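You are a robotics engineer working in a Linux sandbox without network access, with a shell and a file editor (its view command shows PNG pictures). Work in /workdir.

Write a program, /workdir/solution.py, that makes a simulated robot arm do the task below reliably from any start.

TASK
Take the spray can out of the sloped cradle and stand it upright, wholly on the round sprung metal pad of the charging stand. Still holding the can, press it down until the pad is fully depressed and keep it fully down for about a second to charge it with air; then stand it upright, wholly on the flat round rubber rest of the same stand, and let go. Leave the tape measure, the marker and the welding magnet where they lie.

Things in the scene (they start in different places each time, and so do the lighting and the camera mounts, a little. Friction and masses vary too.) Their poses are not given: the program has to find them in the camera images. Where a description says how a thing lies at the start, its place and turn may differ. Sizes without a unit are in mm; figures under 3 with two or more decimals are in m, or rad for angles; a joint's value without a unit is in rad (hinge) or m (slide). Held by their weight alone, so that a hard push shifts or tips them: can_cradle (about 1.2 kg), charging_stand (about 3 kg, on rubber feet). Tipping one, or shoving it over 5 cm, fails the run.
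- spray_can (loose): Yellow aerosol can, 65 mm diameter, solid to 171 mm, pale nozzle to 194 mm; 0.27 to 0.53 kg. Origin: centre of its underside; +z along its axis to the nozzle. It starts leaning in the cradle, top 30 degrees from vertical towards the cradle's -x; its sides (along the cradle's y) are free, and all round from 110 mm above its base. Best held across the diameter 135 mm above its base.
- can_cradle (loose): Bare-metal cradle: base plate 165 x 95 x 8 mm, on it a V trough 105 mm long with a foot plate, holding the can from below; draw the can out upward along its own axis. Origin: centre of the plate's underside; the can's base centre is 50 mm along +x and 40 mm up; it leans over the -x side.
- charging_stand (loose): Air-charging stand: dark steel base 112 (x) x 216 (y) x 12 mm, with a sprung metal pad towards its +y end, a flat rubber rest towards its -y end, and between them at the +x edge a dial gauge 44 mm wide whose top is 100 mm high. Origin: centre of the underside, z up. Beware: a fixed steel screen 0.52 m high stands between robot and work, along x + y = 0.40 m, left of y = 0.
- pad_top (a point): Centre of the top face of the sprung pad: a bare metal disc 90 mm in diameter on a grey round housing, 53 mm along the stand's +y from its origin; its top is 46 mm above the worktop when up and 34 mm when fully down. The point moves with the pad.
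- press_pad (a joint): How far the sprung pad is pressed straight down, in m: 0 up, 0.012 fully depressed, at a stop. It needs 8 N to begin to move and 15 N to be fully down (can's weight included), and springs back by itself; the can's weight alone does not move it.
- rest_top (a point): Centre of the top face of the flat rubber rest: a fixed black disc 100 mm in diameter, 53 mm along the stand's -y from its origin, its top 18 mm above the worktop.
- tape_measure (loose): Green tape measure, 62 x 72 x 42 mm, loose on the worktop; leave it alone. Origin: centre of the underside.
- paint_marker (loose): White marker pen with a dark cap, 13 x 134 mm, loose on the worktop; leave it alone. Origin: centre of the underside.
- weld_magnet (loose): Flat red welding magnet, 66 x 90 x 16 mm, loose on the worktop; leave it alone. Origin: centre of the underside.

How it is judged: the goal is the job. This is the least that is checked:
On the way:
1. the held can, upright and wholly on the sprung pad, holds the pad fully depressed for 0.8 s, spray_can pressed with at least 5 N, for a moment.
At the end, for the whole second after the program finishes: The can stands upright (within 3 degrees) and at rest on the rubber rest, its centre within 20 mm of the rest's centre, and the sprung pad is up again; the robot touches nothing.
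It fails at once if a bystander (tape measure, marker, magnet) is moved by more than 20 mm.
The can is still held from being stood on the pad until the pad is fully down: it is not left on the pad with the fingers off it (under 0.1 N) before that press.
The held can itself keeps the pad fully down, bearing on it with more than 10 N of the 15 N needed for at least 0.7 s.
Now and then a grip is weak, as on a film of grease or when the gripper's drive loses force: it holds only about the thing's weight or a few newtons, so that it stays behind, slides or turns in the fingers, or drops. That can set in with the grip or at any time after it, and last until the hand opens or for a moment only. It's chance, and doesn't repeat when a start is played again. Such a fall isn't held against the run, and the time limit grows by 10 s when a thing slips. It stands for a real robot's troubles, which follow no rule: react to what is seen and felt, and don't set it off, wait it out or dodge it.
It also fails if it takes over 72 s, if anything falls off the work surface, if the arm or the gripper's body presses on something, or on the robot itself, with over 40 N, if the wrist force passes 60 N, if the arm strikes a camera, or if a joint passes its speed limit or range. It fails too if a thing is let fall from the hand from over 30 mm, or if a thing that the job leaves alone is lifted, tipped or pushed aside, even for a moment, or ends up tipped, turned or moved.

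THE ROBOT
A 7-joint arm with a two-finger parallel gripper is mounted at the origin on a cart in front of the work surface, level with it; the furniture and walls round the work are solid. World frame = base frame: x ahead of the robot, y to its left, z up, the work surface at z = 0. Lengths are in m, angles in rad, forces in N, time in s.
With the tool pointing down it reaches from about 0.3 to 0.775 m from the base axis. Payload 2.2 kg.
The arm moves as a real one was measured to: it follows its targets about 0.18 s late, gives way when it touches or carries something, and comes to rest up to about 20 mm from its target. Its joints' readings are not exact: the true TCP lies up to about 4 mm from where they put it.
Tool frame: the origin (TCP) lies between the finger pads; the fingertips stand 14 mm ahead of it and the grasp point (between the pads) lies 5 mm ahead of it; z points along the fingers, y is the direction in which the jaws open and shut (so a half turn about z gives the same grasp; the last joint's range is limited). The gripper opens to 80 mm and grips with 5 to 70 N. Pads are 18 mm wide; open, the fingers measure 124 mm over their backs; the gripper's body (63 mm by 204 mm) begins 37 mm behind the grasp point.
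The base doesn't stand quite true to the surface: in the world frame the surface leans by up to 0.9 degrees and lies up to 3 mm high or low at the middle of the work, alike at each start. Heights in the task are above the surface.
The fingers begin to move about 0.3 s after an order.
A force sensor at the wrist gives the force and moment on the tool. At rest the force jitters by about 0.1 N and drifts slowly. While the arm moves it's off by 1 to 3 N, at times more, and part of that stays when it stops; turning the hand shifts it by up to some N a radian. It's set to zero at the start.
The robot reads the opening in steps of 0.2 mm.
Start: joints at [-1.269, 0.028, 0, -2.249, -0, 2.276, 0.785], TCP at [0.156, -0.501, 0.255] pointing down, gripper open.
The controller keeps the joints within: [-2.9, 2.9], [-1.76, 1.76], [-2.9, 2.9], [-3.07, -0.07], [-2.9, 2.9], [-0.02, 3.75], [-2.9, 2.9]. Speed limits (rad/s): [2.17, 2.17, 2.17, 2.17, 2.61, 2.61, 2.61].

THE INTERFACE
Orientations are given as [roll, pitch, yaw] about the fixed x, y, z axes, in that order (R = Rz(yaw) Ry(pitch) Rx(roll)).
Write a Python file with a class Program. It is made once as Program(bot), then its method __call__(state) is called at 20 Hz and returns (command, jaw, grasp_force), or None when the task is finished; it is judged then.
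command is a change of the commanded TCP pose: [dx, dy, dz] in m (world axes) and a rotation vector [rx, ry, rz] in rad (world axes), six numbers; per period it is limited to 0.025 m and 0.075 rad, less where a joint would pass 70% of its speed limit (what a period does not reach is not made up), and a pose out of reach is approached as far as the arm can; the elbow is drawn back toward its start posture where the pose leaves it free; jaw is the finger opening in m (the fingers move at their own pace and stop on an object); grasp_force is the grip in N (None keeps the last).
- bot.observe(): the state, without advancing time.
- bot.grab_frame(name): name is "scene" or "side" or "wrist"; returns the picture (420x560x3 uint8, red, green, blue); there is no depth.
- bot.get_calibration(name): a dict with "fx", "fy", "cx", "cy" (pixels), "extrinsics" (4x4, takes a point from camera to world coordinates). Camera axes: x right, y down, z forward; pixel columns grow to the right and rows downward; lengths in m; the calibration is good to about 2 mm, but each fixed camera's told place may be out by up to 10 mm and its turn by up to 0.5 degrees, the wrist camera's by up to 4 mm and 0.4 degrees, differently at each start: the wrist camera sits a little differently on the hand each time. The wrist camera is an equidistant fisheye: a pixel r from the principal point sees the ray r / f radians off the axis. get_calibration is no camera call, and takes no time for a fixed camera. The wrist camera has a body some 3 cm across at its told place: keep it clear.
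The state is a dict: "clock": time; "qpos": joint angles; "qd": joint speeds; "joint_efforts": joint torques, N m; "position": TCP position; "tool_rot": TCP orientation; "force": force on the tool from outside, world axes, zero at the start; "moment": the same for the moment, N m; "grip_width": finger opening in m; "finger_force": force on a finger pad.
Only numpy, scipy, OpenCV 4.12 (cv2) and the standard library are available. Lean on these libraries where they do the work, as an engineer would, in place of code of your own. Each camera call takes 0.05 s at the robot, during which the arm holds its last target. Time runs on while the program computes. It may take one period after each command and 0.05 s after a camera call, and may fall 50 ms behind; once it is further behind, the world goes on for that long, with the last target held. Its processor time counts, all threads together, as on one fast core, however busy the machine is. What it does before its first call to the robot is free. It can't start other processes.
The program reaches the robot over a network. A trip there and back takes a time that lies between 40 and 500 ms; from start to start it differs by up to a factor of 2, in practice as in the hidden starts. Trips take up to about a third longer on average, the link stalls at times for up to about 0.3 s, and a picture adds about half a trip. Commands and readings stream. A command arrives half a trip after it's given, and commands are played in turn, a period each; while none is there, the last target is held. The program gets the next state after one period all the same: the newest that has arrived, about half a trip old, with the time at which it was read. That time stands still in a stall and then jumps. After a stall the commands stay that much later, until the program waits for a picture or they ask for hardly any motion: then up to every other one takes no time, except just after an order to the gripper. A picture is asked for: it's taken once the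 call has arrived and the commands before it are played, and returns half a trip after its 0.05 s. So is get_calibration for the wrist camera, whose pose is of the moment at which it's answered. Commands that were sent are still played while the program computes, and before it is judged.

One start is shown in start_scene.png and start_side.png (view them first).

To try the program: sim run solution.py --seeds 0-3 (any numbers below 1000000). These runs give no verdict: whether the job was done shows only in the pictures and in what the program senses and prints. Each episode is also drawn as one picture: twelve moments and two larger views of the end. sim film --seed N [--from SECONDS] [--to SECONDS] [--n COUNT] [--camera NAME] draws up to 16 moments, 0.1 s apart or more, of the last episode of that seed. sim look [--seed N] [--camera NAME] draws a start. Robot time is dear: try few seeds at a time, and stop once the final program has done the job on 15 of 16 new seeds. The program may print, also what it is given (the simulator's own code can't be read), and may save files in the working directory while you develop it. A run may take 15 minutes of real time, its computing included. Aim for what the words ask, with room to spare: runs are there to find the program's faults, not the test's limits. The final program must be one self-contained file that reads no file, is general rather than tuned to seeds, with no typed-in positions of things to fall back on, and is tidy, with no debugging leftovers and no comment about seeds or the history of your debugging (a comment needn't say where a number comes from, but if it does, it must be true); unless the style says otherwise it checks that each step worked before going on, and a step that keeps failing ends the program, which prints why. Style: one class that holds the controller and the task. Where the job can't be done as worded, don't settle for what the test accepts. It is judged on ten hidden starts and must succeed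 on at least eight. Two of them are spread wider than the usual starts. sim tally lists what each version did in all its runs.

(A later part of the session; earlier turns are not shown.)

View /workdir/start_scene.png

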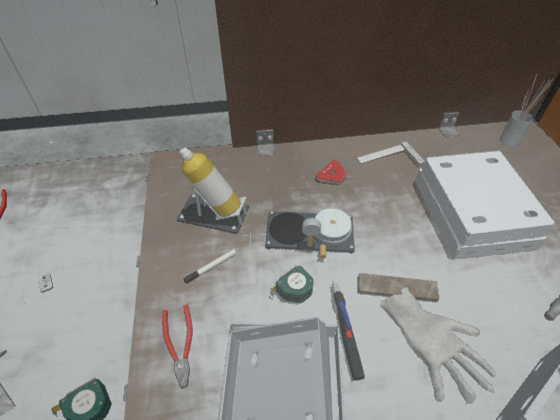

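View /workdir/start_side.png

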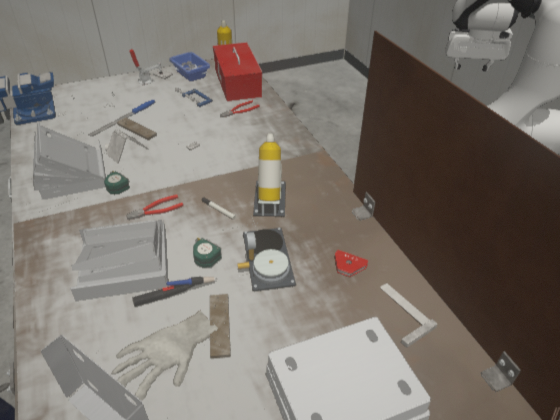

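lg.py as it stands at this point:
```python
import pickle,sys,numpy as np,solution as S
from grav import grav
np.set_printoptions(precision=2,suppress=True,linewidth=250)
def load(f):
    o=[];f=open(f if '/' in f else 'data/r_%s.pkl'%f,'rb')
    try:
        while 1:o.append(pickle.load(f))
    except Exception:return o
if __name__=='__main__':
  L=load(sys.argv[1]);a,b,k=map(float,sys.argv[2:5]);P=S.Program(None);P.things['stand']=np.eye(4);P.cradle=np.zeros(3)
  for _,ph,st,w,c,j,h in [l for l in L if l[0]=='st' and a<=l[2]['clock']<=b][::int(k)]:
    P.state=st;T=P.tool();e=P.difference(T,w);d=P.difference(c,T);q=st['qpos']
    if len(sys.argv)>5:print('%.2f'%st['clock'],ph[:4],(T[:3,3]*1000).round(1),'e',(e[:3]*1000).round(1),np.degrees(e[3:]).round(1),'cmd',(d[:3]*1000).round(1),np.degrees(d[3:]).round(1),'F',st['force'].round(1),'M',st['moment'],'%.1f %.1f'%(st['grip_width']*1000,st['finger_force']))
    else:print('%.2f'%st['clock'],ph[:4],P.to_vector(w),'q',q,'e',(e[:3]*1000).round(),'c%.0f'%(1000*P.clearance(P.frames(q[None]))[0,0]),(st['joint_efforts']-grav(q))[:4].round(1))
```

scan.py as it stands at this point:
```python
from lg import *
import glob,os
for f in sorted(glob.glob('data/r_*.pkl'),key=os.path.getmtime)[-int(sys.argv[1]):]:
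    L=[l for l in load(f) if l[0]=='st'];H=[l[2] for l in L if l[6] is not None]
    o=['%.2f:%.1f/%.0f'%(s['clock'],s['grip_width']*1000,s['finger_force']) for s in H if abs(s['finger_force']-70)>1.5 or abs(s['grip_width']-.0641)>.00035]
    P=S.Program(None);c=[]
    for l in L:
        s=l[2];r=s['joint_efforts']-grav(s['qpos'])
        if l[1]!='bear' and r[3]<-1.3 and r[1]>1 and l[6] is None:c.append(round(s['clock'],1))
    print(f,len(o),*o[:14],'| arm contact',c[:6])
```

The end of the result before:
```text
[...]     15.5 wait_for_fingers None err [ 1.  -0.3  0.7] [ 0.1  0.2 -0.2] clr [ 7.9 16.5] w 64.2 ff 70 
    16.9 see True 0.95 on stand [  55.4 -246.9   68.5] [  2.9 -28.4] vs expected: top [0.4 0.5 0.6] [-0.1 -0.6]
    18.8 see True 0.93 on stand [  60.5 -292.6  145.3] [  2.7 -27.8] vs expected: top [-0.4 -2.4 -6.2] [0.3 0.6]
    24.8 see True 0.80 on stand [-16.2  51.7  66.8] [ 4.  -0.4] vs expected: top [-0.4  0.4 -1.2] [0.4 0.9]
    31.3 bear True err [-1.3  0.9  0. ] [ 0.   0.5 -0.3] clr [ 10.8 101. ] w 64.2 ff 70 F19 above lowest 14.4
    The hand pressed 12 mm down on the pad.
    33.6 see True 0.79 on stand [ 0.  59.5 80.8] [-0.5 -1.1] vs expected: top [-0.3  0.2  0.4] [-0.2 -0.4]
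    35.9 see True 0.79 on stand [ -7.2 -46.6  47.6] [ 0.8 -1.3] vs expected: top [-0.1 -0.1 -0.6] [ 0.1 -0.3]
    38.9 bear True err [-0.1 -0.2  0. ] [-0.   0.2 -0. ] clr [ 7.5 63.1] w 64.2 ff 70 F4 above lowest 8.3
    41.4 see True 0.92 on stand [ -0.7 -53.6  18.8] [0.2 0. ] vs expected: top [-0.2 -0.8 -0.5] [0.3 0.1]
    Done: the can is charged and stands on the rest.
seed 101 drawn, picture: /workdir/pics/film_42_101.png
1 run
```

```bash
cd /workdir; export OMP_NUM_THREADS=1 OPENBLAS_NUM_THREADS=1; python3 lg.py 2531216449 24.5 32.5 3 f; python3 scan.py 5; python3 lg.py 2531216449 7.3 15 8
```

View /workdir/pics/part_2_101.png

```text
24.88 slid [481.1 482.7 227.9] e [-4.5 -4.3 -6.7] [-1.5  3.2  0.2] cmd [ 5.7  4.3 17.3] [ 1.9 -3.   0.7] F [-0.6 -2.3 -6.5] M [ 0.83  1.36 -0.05] 64.2 70.0
25.03 slid [481.2 482.6 228. ] e [-4.2 -4.3 -2. ] [-1.3  3.5  0.2] cmd [ 7.3  6.2 10.1] [ 1.6 -3.4  0.6] F [-0.8 -2.3 -6.3] M [ 0.83  1.37 -0.06] 64.2 70.0
25.18 slid [481.2 482.7 228.2] e [-3.9 -4.3  3.1] [-1.   3.6  0.1] cmd [7.9 7.1 4.3] [ 1.4 -3.7  0.7] F [-0.8 -2.6 -6.2] M [ 0.82  1.35 -0.05] 64.2 70.0
25.33 slid [481.1 482.9 225.7] e [-3.8 -4.   3.5] [-1.   3.4 -0.1] cmd [8.4 7.4 3.8] [ 1.5 -3.7  0.9] F [-0.8 -2.9 -6.3] M [ 0.83  1.36 -0.06] 64.2 70.0
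25.48 sett [481.1 483.5 219.8] e [-3.8 -3.4 -2.4] [-1.1  3.  -0.1] cmd [8.4 6.8 9.8] [ 1.7 -3.3  1. ] F [-0.7 -2.6 -6.8] M [ 0.84  1.41 -0.05] 64.2 70.0
25.63 sett [481.2 483.9 215.1] e [-3.7 -3.1 -7.1] [-1.2  2.9 -0.1] cmd [ 6.7  5.  17.4] [ 2. -3.  1.] F [-0.7 -2.7 -6.5] M [ 0.87  1.43 -0.04] 64.2 70.0
25.78 sett [481.6 484.  214.7] e [-3.3 -3.  -7.5] [-1.2  2.7 -0.1] cmd [ 6.9  5.4 20. ] [ 2.4 -3.2  1.1] F [-1.  -2.8 -6.1] M [ 0.85  1.39 -0.04] 64.2 70.0
25.93 sett [482.3 484.3 215.5] e [-2.6 -2.6 -6.7] [-1.1  2.6 -0. ] cmd [ 7.   5.9 20.6] [ 2.6 -3.4  1. ] F [-0.7 -2.6 -6.4] M [ 0.83  1.41 -0.06] 64.2 70.0
26.08 sett [483.2 485.1 216.5] e [-1.7 -1.8 -5.7] [-0.7  2.3  0. ] cmd [ 6.6  5.7 20.8] [ 2.5 -3.5  1. ] F [-0.8 -2.7 -6.6] M [ 0.82  1.42 -0.04] 64.2 70.0
26.23 sett [484.  485.9 217.5] e [-0.9 -1.  -4.7] [-0.4  2.1  0. ] cmd [ 6.2  5.3 21. ] [ 2.4 -3.5  1. ] F [-1.1 -2.8 -6.6] M [ 0.83  1.43 -0.06] 64.2 70.0
26.38 sett [484.6 486.6 218.5] e [-0.2 -0.3 -3.7] [-0.1  1.7  0. ] cmd [ 5.6  4.8 21.2] [ 2.2 -3.5  1. ] F [-0.6 -2.6 -6.7] M [ 0.82  1.45 -0.05] 64.2 70.0
26.53 sett [485.1 487.2 219.5] e [ 0.2  0.2 -2.7] [-0.   1.4  0. ] cmd [ 5.2  4.3 21.2] [ 2.1 -3.5  1. ] F [-0.4 -2.4 -6.5] M [ 0.82  1.47 -0.04] 64.2 70.0
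26.68 bear [485.4 487.6 220.5] e [ 0.5  0.7 -0.7] [0.1 1.  0. ] cmd [ 4.8  3.9 19.5] [ 2.  -3.4  1. ] F [-0.4 -2.3 -6.8] M [ 0.8   1.49 -0.04] 64.2 70.0
26.83 bear [485.7 488.  221.4] e [0.8 1.1 3.2] [ 0.1  0.6 -0. ] cmd [ 5.7  4.6 13. ] [ 1.8 -3.3  1. ] F [-0.6 -2.4 -6.6] M [ 0.79  1.51 -0.03] 64.2 70.0
26.98 bear [485.7 488.3 222. ] e [0.8 1.4 6.8] [ 0.1  0.3 -0. ] cmd [6.2 4.8 7.8] [ 1.7 -3.1  1. ] F [-0.5 -2.6 -6.1] M [ 0.8   1.48 -0.03] 64.2 70.0
27.13 bear [485.3 487.9 220.7] e [0.4 0.9 8.5] [ 0.1  0.2 -0.1] cmd [6.7 5.2 5.5] [ 1.7 -3.   1.1] F [-0.7 -2.1 -6.4] M [ 0.78  1.5  -0.03] 64.2 70.0
27.28 bear [485.  487.4 217.3] e [0.1 0.4 8.1] [ 0.1  0.2 -0.1] cmd [7.  5.7 5.9] [ 1.7 -3.   1.1] F [-0.1 -2.3 -6.3] M [ 0.79  1.51 -0.03] 64.2 70.0
27.43 bear [485.1 487.2 213.2] e [0.2 0.3 7. ] [ 0.   0.1 -0.1] cmd [7.  5.9 7.2] [ 1.8 -2.9  1.1] F [-0.4 -2.3 -7. ] M [ 0.81  1.53 -0.05] 64.2 70.0
27.58 bear [485.2 487.3 209.7] e [0.3 0.3 6.5] [-0.   0.1 -0.1] cmd [6.8 5.9 8. ] [ 1.9 -2.8  1.1] F [-0.7 -2.2 -6.9] M [ 0.8   1.51 -0.05] 64.2 70.0
27.73 bear [485.7 487.2 208.8] e [0.8 0.3 8.6] [-0. -0. -0.] cmd [5.9 5.8 4.1] [ 1.9 -2.5  1. ] F [-1.  -2.8 -4.9] M [ 0.6   1.41 -0.08] 64.2 70.0
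27.88 bear [485.9 487.1 208.6] e [ 1.   0.2 11.4] [-0.  -0.1 -0. ] cmd [ 5.3  5.7 -0.3] [ 1.9 -2.4  0.9] F [-1.  -3.  -2.8] M [ 0.42  1.26 -0.13] 64.2 70.0
28.03 bear [486.1 487.1 208.5] e [ 1.2  0.1 14.3] [-0.  -0.1  0. ] cmd [ 4.7  5.5 -5.5] [ 1.8 -2.3  0.9] F [-1.3 -3.3 -0.7] M [ 0.23  1.13 -0.16] 64.2 70.0
28.07 bear [486.1 487.1 208.5] e [ 1.2  0.1 15.3] [-0.1 -0.1  0. ] cmd [ 4.4  5.3 -8.2] [ 1.7 -2.2  0.9] F [-1.5 -3.3 -0.1] M [ 0.16  1.06 -0.18] 64.2 70.0
28.32 bear [486.  487.2 206.3] e [ 1.1  0.2 16.1] [-0.1 -0.2  0.1] cmd [  3.9   5.  -11.1] [ 1.8 -2.   0.7] F [-1.1 -3.3  1.5] M [ 0.08  0.9  -0.16] 64.2 70.0
28.48 bear [486.1 487.2 204.9] e [ 1.2  0.3 17.7] [-0.1 -0.2  0.1] cmd [  3.5   4.8 -14.5] [ 1.8 -1.8  0.7] F [-1.4 -3.   2.3] M [ 0.02  0.82 -0.17] 64.2 70.0
28.63 bear [486.  487.2 203.4] e [ 1.2  0.3 19.2] [-0.1 -0.2  0.1] cmd [  3.2   4.6 -17.3] [ 1.8 -1.7  0.7] F [-1.  -3.2  3.1] M [-0.03  0.72 -0.19] 64.2 70.0
28.78 bear [486.  487.3 200.9] e [ 1.2  0.3 19.7] [-0.2 -0.2  0.1] cmd [  2.8   4.4 -19.2] [ 1.8 -1.7  0.6] F [-2.1 -3.4  4.4] M [-0.13  0.6  -0.21] 64.2 70.0
28.90 bear [486.  487.3 199.1] e [ 1.2  0.4 20.9] [-0.2 -0.3  0.1] cmd [  2.4   4.1 -22.2] [ 1.8 -1.5  0.6] F [-1.7 -3.5  5.7] M [-0.23  0.51 -0.26] 64.2 70.0
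28.90 bear [486.  487.3 199.1] e [ 1.2  0.4 20.9] [-0.2 -0.3  0.1] cmd [  2.4   4.  -22.9] [ 1.8 -1.5  0.6] F [-1.7 -3.5  5.7] M [-0.23  0.51 -0.26] 64.2 70.0
29.23 bear [486.  487.1 197. ] e [ 1.1  0.2 21.8] [-0.1 -0.3  0.2] cmd [  2.2   4.1 -25.2] [ 1.8 -1.3  0.5] F [-2.3 -3.4  6.9] M [-0.3   0.41 -0.25] 64.2 70.0
29.38 bear [485.9 487.  196.6] e [ 1.   0.1 24.4] [-0.1 -0.3  0.2] cmd [  2.6   4.7 -28.5] [ 1.6 -1.3  0.4] F [-2.3 -3.   7. ] M [-0.31  0.37 -0.22] 64.2 70.0
29.53 bear [485.9 486.9 196.3] e [ 1.  -0.  27.1] [-0.  -0.3  0.2] cmd [  3.1   5.4 -31.5] [ 1.5 -1.4  0.4] F [-2.5 -3.   7.3] M [-0.31  0.33 -0.22] 64.2 70.0
29.68 bear [485.9 486.8 196.1] e [ 1.  -0.2 29.9] [ 0.  -0.3  0.2] cmd [  3.5   6.2 -34.8] [ 1.4 -1.4  0.3] F [-2.7 -2.7  8.6] M [-0.46  0.24 -0.26] 64.2 70.0
29.83 bear [486.  486.7 196. ] e [ 1.1 -0.3 32.8] [ 0.  -0.3  0.3] cmd [  3.5   6.5 -39.2] [ 1.3 -1.4  0.3] F [-3.3 -2.9  9.5] M [-0.56  0.25 -0.3 ] 64.2 70.0
29.98 bear [486.  486.6 196. ] e [ 1.2 -0.3 35.5] [ 0.  -0.3  0.3] cmd [  3.3   6.6 -43.2] [ 1.2 -1.4  0.3] F [-3.8 -2.9 10.4] M [-0.63  0.25 -0.34] 64.2 70.0
30.13 bear [486.1 486.5 195.9] e [ 1.2 -0.4 37.6] [ 0.  -0.3  0.3] cmd [  3.2   6.8 -46.8] [ 1.1 -1.3  0.3] F [-4.  -3.  11.8] M [-0.73  0.19 -0.38] 64.2 70.0
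30.28 bear [486.1 486.5 195.8] e [ 1.2 -0.5 39.1] [ 0.  -0.4  0.3] cmd [  3.2   7.  -49.7] [ 1.  -1.2  0.2] F [-4.3 -3.  12.9] M [-0.84  0.09 -0.41] 64.2 70.0
30.43 bear [486.1 486.4 195.8] e [ 1.2 -0.5 40.2] [ 0.  -0.4  0.3] cmd [  3.4   7.5 -51.4] [ 1.  -1.1  0.1] F [-4.5 -2.9 13.8] M [-0.93  0.02 -0.42] 64.2 70.0
30.58 bear [486.1 486.4 195.7] e [ 1.2 -0.6 40.9] [ 0.  -0.4  0.3] cmd [  3.4   7.8 -52.2] [ 1.1 -0.9 -0. ] F [-4.7 -2.8 14.8] M [-0.98 -0.04 -0.43] 64.2 70.0
30.62 bear [486.1 486.3 195.7] e [ 1.2 -0.6 41. ] [ 0.  -0.4  0.3] cmd [  3.4   7.9 -52.4] [ 1.1 -0.9 -0.1] F [-4.9 -2.7 15. ] M [-0.99 -0.04 -0.44] 64.2 70.0
30.88 bear [486.2 486.3 195.7] e [ 1.3 -0.6 41.4] [ 0.  -0.4  0.3] cmd [  3.2   8.  -52.8] [ 1.1 -0.8 -0.1] F [-5.  -2.9 15.2] M [-1.03 -0.04 -0.46] 64.2 70.0
31.03 bear [486.2 486.3 195.7] e [ 1.3 -0.7 41.8] [ 0.  -0.4  0.3] cmd [  3.    8.2 -53.2] [ 1.1 -0.7 -0.2] F [-5.1 -2.9 15.2] M [-1.01 -0.01 -0.47] 64.2 70.0
31.18 bear [486.2 486.3 195.7] e [ 1.3 -0.7 42.2] [ 0.  -0.4  0.4] cmd [  2.8   8.3 -53.6] [ 1.1 -0.6 -0.2] F [-5.2 -2.9 15.1] M [-0.99  0.03 -0.45] 64.2 70.0
31.33 slid [486.2 486.3 195.7] e [ 1.3 -0.7 -0.5] [ 0.  -0.5  0.4] cmd [ 0.8  8.2 -8.3] [ 0.4  0.2 -0.1] F [-5.1 -2.8 15.1] M [-0.97  0.04 -0.45] 64.2 70.0
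31.48 slid [486.2 486.2 195.7] e [ 1.3 -0.7 -3.1] [ 0.1 -0.4  0.3] cmd [-0.8  7.8 -0.6] [0.3 0.6 0. ] F [-5.  -2.8 15. ] M [-1.01  0.01 -0.41] 64.2 70.0
31.63 slid [486.3 486.1 195.9] e [ 1.4 -0.8 -5.7] [ 0.2 -0.4  0.2] cmd [-1.4  8.1  6.1] [0.3 0.7 0.2] F [-3.5 -2.4 11.3] M [-0.54  0.1  -0.18] 64.2 70.0
31.78 slid [485.7 486.6 197.8] e [ 0.8 -0.3 -6.7] [ 0.3 -0.1 -0.1] cmd [-0.8  7.3 10.6] [0.3 0.2 0.6] F [-0.  -3.6  6.1] M [-0.35  0.01 -0.06] 64.2 70.0
31.93 slid [485.9 487.4 200.5] e [ 1.1  0.4 -6.5] [ 0.1  0.  -0.2] cmd [-2.3  4.  13.5] [ 0.6 -0.   1. ] F [ 0.5 -4.2  4.6] M [-0.27  0.08 -0.1 ] 64.2 70.0
32.08 slid [486.3 487.5 202.7] e [ 1.4  0.6 -5.8] [ 0.   0.1 -0.3] cmd [-2.4  3.3 15.3] [ 0.7 -0.6  1.5] F [ 0.2 -3.9  3.2] M [-0.18  0.26 -0.12] 64.2 70.0
32.23 slid [486.3 487.5 205.8] e [  1.4   0.6 -11.6] [ 0.   0.1 -0.3] cmd [-2.5  3.2 23.9] [ 0.7 -0.7  1.6] F [-0.3 -4.1  1.2] M [-0.1   0.53 -0.17] 64.2 70.0
32.38 slid [486.2 487.9 208.7] e [  1.3   0.9 -19.1] [ 0.   0.1 -0.3] cmd [-2.5  3.2 34.2] [ 0.9 -0.4  1.3] F [-0.5 -2.  -5.1] M [0.98 1.35 0.04] 64.2 70.0
data/r_1688637277.pkl 0 | arm contact []
data/r_1688607630.pkl 0 | arm contact []
data/r_2044139163.pkl 386 18.96:64.7/70 19.01:64.9/70 19.06:64.9/70 19.11:64.9/70 19.17:64.9/70 19.21:64.9/70 19.26:64.9/70 19.32:64.9/70 19.37:64.9/70 19.41:64.9/70 19.46:64.9/70 19.51:64.9/70 19.56:64.9/70 19.61:64.9/70 | arm contact [41.1, 41.1, 41.2]
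data/r_2044138431.pkl 371 17.63:64.7/70 17.68:64.9/70 17.73:64.9/70 17.78:64.9/70 17.83:64.9/70 17.88:64.9/70 17.93:64.9/70 17.98:64.9/70 18.03:64.9/70 18.08:64.9/70 18.13:64.9/70 18.18:64.9/70 18.23:64.9/70 18.28:64.9/70 | arm contact []
data/r_2531216449.pkl 1 17.70:64.2/50 | arm contact [9.4, 9.5, 9.5, 9.6, 9.6, 9.7]
8.14 trav [ 0.68  0.54  0.36  1.4   0.   -0.18] q [ 0.23  0.32  0.33 -1.62  0.01  2.06 -0.04] e [-7.  4.  1.] c61 [-0.2 -1.  -0.9  2.6]
8.54 trav [ 0.68  0.34  0.36  1.41  0.04 -0.32] q [ 0.21  0.32  0.29 -1.62  0.07  2.06 -0.12] e [-50.  99.  -1.] c59 [-9.1  0.3 -6.7  1.9]
8.84 trav [ 0.68  0.17  0.41  1.45  0.14 -0.64] q [ 0.04  0.33  0.24 -1.62  0.26  2.04 -0.41] e [-34. 108. -46.] c50 [-2.7 -4.  -1.7  5. ]
9.34 trav [ 0.68  0.09  0.28  1.48  0.22 -0.92] q [-0.13  0.34  0.22 -1.48  0.48  1.83 -0.61] e [-22.  72. 138.] c59 [-9.   4.  -5.9  1.1]
9.74 trav [ 0.69  0.13  0.22  1.51  0.29 -1.15] q [-0.29  0.51  0.23 -1.49  0.74  1.77 -0.87] e [ -2. -22. 115.] c27 [-0.5  1.1  1.1 -0.6]
10.14 trav [ 0.69  0.14  0.22  1.51  0.29 -1.16] q [-0.4   0.74  0.31 -1.51  0.91  1.78 -1.06] e [  0. -37.   1.] c38 [ 4.4 -6.3  5.6  2.1]
10.54 trav [ 0.69  0.14  0.22  1.51  0.29 -1.16] q [-0.4   0.77  0.38 -1.53  0.95  1.82 -1.06] e [ 2.  1. -1.] c31 [-2.  -2.6  0.6  0.8]
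10.94 trav [ 0.69  0.14  0.22  1.51  0.29 -1.16] q [-0.41  0.76  0.38 -1.53  0.94  1.83 -1.06] e [ 4. -0.  4.] c32 [-1.8 -2.2  0.8  1.4]
11.34 trav [ 0.69  0.14  0.22  1.51  0.29 -1.16] q [-0.43  0.76  0.4  -1.53  0.93  1.83 -1.05] e [ 4. -2.  7.] c35 [-1.6 -0.4  1.   1. ]
12.34 slid [ 0.69  0.15  0.21  1.51  0.29 -1.16] q [-0.45  0.77  0.43 -1.53  0.91  1.84 -1.04] e [ 4. -6. 11.] c38 [-1.4 -0.5  1.1  0.9]
12.74 slid [ 0.69  0.19  0.19  1.51  0.29 -1.16] q [-0.45  0.77  0.45 -1.55  0.91  1.88 -1.04] e [  5. -19.  19.] c33 [ 0.4 -0.2  1.3  0.3]
13.14 slid [ 0.69  0.22  0.18  1.51  0.29 -1.15] q [-0.43  0.78  0.47 -1.59  0.91  1.94 -1.04] e [  3. -19.  18.] c20 [ 0.5 -0.2  1.5  0.4]
13.54 sett [ 0.69  0.24  0.17  1.51  0.29 -1.15] q [-0.4   0.81  0.49 -1.59  0.91  1.99 -1.06] e [ 2. -7.  6.] c10 [-0.3 -1.   1.2  0.7]
13.94 sett [ 0.69  0.24  0.17  1.51  0.29 -1.15] q [-0.4   0.82  0.49 -1.6   0.91  2.   -1.06] e [-0. -2.  2.] c8 [-0.8 -0.9  0.9  1.9]
14.34 sett [ 0.69  0.24  0.17  1.51  0.29 -1.15] q [-0.4   0.82  0.5  -1.6   0.9   2.   -1.06] e [-1. -2.  1.] c8 [-0.7 -0.5  1.1  2.1]
14.74 sett [ 0.69  0.24  0.17  1.51  0.29 -1.15] q [-0.4   0.82  0.5  -1.6   0.89  2.   -1.06] e [-2. -1.  0.] c8 [-1.  -0.5  1.   2.5]
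```

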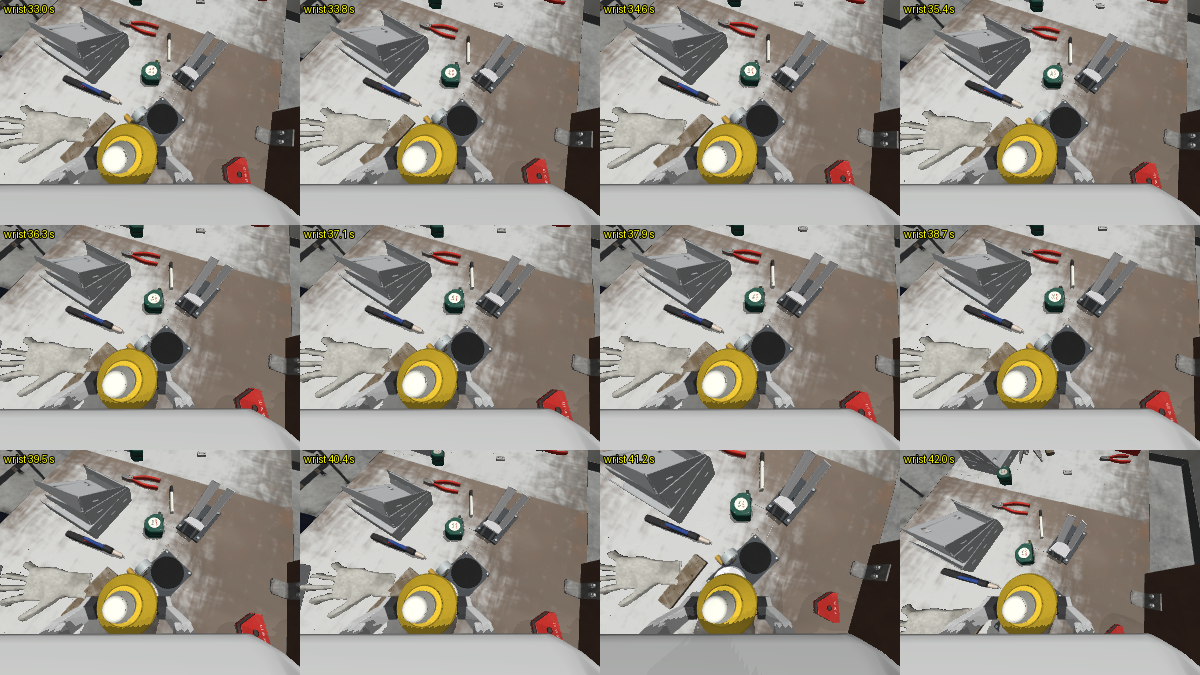

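```bash
cd /workdir; export OMP_NUM_THREADS=1 OPENBLAS_NUM_THREADS=1; cat > rs.py <<'E'
from lg import *
L=load(sys.argv[1]);a,b,k=map(float,sys.argv[2:5]);P=S.Program(None);P.things['stand']=np.eye(4);P.cradle=np.zeros(3)
for _,ph,st,w,c,j,h in [l for l in L if l[0]=='st' and a<=l[2]['clock']<=b][::int(k)]:
    q=st['qpos'];F=P.frames(q[None]);J=P.jacobian(F)[0]
    print('%.2f'%st['clock'],ph[:4],q.round(3),'c%.1f'%(1000*P.clearance(F)[0,0]),(st['joint_efforts']-grav(q)+J.T@np.r_[st['force'],st['moment']*0]).round(1),'Fz %.1f'%st['force'][2])
link,cen,rad=P.spheres;p=np.einsum('nij,nj->ni',F[0,link,:3,:3],cen)+F[0,link,:3,3];x,y,z=p.T
d=P.box_distance(abs(x+y-.4)/2**.5-.003,(x-y-.4)/2**.5-.003,z-.52)-rad
for i in np.argsort(d)[:4]:print(link[i],cen[i]*1000,rad[i],p[i],d[i]*1000)
E
python3 rs.py 2531216449 26.5 32.5 5; python3 rs.py 1065052588 26.2 30 6; cat cc.py; python3 cc.py
```

```text
26.53 sett [ 1.16  0.51 -0.29 -1.77 -0.75  2.31  2.63] c17.1 [-1.1 -2.  -1.8 -0.5 -0.7 -0.1  0.5] Fz -6.5
26.78 bear [ 1.17  0.51 -0.3  -1.77 -0.76  2.31  2.64] c17.1 [-1.1 -2.  -1.9 -0.6 -0.7 -0.1  0.5] Fz -6.5
27.03 bear [ 1.18  0.51 -0.31 -1.77 -0.77  2.31  2.65] c17.0 [-1.3  0.3 -2.  -1.4 -0.7 -0.1  0.5] Fz -6.3
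27.28 bear [ 1.18  0.52 -0.31 -1.77 -0.77  2.32  2.65] c16.0 [-1.2  0.4 -2.  -1.1 -0.7 -0.1  0.5] Fz -6.3
27.53 bear [ 1.18  0.53 -0.32 -1.77 -0.77  2.33  2.66] c14.6 [-1.3  0.5 -2.  -1.5 -0.7 -0.2  0.5] Fz -7.0
27.78 bear [ 1.19  0.53 -0.33 -1.77 -0.78  2.34  2.67] c14.1 [-1.1  0.5 -1.9 -1.4 -0.6 -0.1  0.6] Fz -4.4
28.03 bear [ 1.19  0.53 -0.33 -1.77 -0.78  2.34  2.67] c13.9 [-1.1  0.3 -1.9 -1.2 -0.5  0.   0.6] Fz -0.7
28.28 bear [ 1.19  0.54 -0.33 -1.78 -0.78  2.34  2.67] c13.4 [-1.2 -0.  -2.  -1.  -0.6  0.1  0.7] Fz 1.1
28.53 bear [ 1.2   0.54 -0.34 -1.78 -0.78  2.35  2.67] c12.9 [-1.   0.3 -1.8 -1.1 -0.5  0.1  0.7] Fz 2.4
28.78 bear [ 1.2   0.55 -0.34 -1.78 -0.78  2.35  2.67] c12.2 [-0.9  0.2 -1.7 -1.2 -0.4  0.1  0.7] Fz 4.4
28.90 bear [ 1.2   0.55 -0.34 -1.78 -0.78  2.35  2.67] c11.9 [-1.1 -0.1 -2.  -0.9 -0.4  0.1  0.7] Fz 5.7
29.28 bear [ 1.21  0.56 -0.35 -1.78 -0.78  2.36  2.68] c11.4 [-0.7  1.6 -1.6 -1.6 -0.3  0.2  0.8] Fz 6.9
29.53 bear [ 1.21  0.56 -0.35 -1.78 -0.78  2.36  2.68] c11.3 [-0.4  2.3 -1.3 -1.8 -0.1  0.2  0.8] Fz 7.3
29.78 bear [ 1.21  0.56 -0.35 -1.78 -0.78  2.37  2.68] c11.2 [ 0.3  3.  -0.9 -1.8 -0.   0.3  0.8] Fz 9.3
30.03 bear [ 1.21  0.56 -0.35 -1.78 -0.78  2.37  2.68] c11.1 [ 0.7  4.  -0.6 -1.8 -0.   0.4  0.8] Fz 10.9
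30.28 bear [ 1.21  0.56 -0.35 -1.78 -0.78  2.37  2.68] c11.0 [ 1.1  5.  -0.4 -2.  -0.   0.4  0.9] Fz 12.9
30.53 bear [ 1.21  0.56 -0.36 -1.78 -0.78  2.37  2.68] c10.9 [ 1.5  5.9 -0.1 -2.2  0.1  0.5  0.9] Fz 14.4
30.78 bear [ 1.21  0.56 -0.36 -1.78 -0.78  2.37  2.68] c10.8 [ 1.7  6.5  0.  -2.2  0.4  0.5  0.9] Fz 15.2
31.03 bear [ 1.21  0.56 -0.36 -1.78 -0.78  2.37  2.68] c10.8 [ 1.8  6.9  0.1 -2.3  0.7  0.5  0.9] Fz 15.2
31.28 slid [ 1.22  0.56 -0.36 -1.79 -0.78  2.37  2.68] c10.8 [ 1.8  7.2  0.1 -2.4  1.   0.5  0.9] Fz 15.0
31.53 slid [ 1.22  0.56 -0.36 -1.79 -0.77  2.37  2.68] c10.7 [ 1.7  7.5  0.  -2.5  1.1  0.5  0.8] Fz 14.8
31.78 slid [ 1.22  0.56 -0.37 -1.78 -0.75  2.37  2.67] c10.9 [-1.1 -1.4 -1.8  0.8  1.1 -1.  -0.2] Fz 6.1
32.03 slid [ 1.23  0.56 -0.38 -1.77 -0.74  2.35  2.65] c11.4 [-1.  -2.5 -1.8  1.   1.1 -1.  -0.3] Fz 3.6
32.28 slid [ 1.23  0.55 -0.38 -1.77 -0.74  2.35  2.65] c12.3 [-0.8 -2.2 -1.7 -0.4  0.9 -1.  -0.3] Fz 0.9
3 [-82.5  80.    0. ] 0.059 [0.17 0.3  0.57] 12.284748793278787
3 [-73.  86.  22.] 0.054 [0.19 0.28 0.57] 13.244759188927139
3 [-73.    67.33  22.  ] 0.054 [0.18 0.27 0.58] 13.854925901361621
3 [-82.5   96.25   0.  ] 0.059 [0.18 0.31 0.56] 14.53993044673707
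26.20 sett [ 0.95  0.47 -0.12 -1.83 -0.83  2.29  2.6 ] c17.6 [-0.5 -2.8 -1.5  2.8  0.7  0.5  0.3] Fz -4.0
26.50 bear [ 0.97  0.47 -0.15 -1.83 -0.83  2.31  2.6 ] c17.8 [-0.7 -2.1 -1.6  1.6  0.4  0.4  0.5] Fz -4.3
26.80 bear [ 0.99  0.47 -0.17 -1.83 -0.83  2.32  2.61] c17.3 [-0.6 -0.6 -1.5  1.   0.4  0.4  0.5] Fz -4.0
27.09 bear [ 1.    0.48 -0.19 -1.83 -0.83  2.34  2.62] c16.1 [-0.6 -2.1 -1.7  2.   0.7  0.4  0.5] Fz 0.1
27.40 bear [ 1.01  0.49 -0.21 -1.83 -0.83  2.35  2.63] c15.9 [-0.7 -0.9 -1.7  1.4  0.8  0.4  0.5] Fz 2.3
27.70 bear [ 1.03  0.5  -0.22 -1.83 -0.83  2.37  2.64] c15.1 [-0.5 -1.3 -1.5  1.4  0.6  0.5  0.5] Fz 5.1
28.00 bear [ 1.04  0.51 -0.24 -1.83 -0.83  2.38  2.65] c14.3 [-0.5 -1.1 -1.5  1.1  0.9  0.5  0.5] Fz 7.5
28.30 bear [ 1.05  0.52 -0.25 -1.83 -0.82  2.39  2.65] c13.8 [-0.5 -0.3 -1.4  0.6  0.9  0.4  0.5] Fz 10.0
28.60 bear [ 1.06  0.52 -0.27 -1.83 -0.82  2.4   2.65] c13.6 [-0.4 -1.2 -1.5  1.1  0.8  0.5  0.5] Fz 15.8
28.90 bear [ 1.07  0.52 -0.28 -1.83 -0.81  2.4   2.65] c13.5 [-0.5 -1.3 -1.7  1.1  0.8  0.5  0.4] Fz 20.0
29.20 bear [ 1.08  0.52 -0.29 -1.83 -0.81  2.4   2.65] c13.4 [-0.7 -1.2 -1.8  0.9  0.9  0.4  0.2] Fz 20.1
29.50 bear [ 1.09  0.53 -0.3  -1.83 -0.8   2.41  2.65] c13.4 [-0.6 -1.3 -1.7  0.7  0.9  0.5  0. ] Fz 19.6
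29.80 slid [ 1.1   0.53 -0.3  -1.83 -0.8   2.41  2.65] c13.3 [-0.6 -1.4 -1.7  0.7  1.   0.5 -0.1] Fz 19.3
3 [-73.  86.  22.] 0.054 [0.22 0.26 0.56] 13.26952591332576
3 [-73.    67.33  22.  ] 0.054 [0.21 0.25 0.58] 14.116564607050151
3 [-82.5  80.    0. ] 0.059 [0.2  0.27 0.57] 14.322416862890583
3 [-82.5   96.25   0.  ] 0.059 [0.21 0.28 0.56] 16.500414634193827
import solution as S,numpy as np
P=S.Program(None);P.things['stand']=np.eye(4);P.cradle=np.zeros(3)
Q=np.array([[.5934,.5568,.0608,-1.569,-.049,2.12,.83],[.6284,.4754,.0133,-1.946,-.026,2.85,.81],[.2982,.4988,.2642,-1.8215,.62,2.249,-1.09],[.0301,.3961,.1051,-1.7317,-.067,2.12,.84],[0.5883, 0.5199, 0.0197, -1.8742, -0.0342, 2.6141, 0.8192],[0.5968, 0.2552, -0.1295, -2.0208, -0.9246, 2.1397, 2.7869],[0.344,0.4417,-0.0252,-1.8223,-0.2597,2.0884,-0.7479]])
print((P.clearance(P.frames(Q))[:,0]*1000).round(1))
[ 1.4  0.2 -1.8 -2.8  1.5 -3.5  0.1]
```

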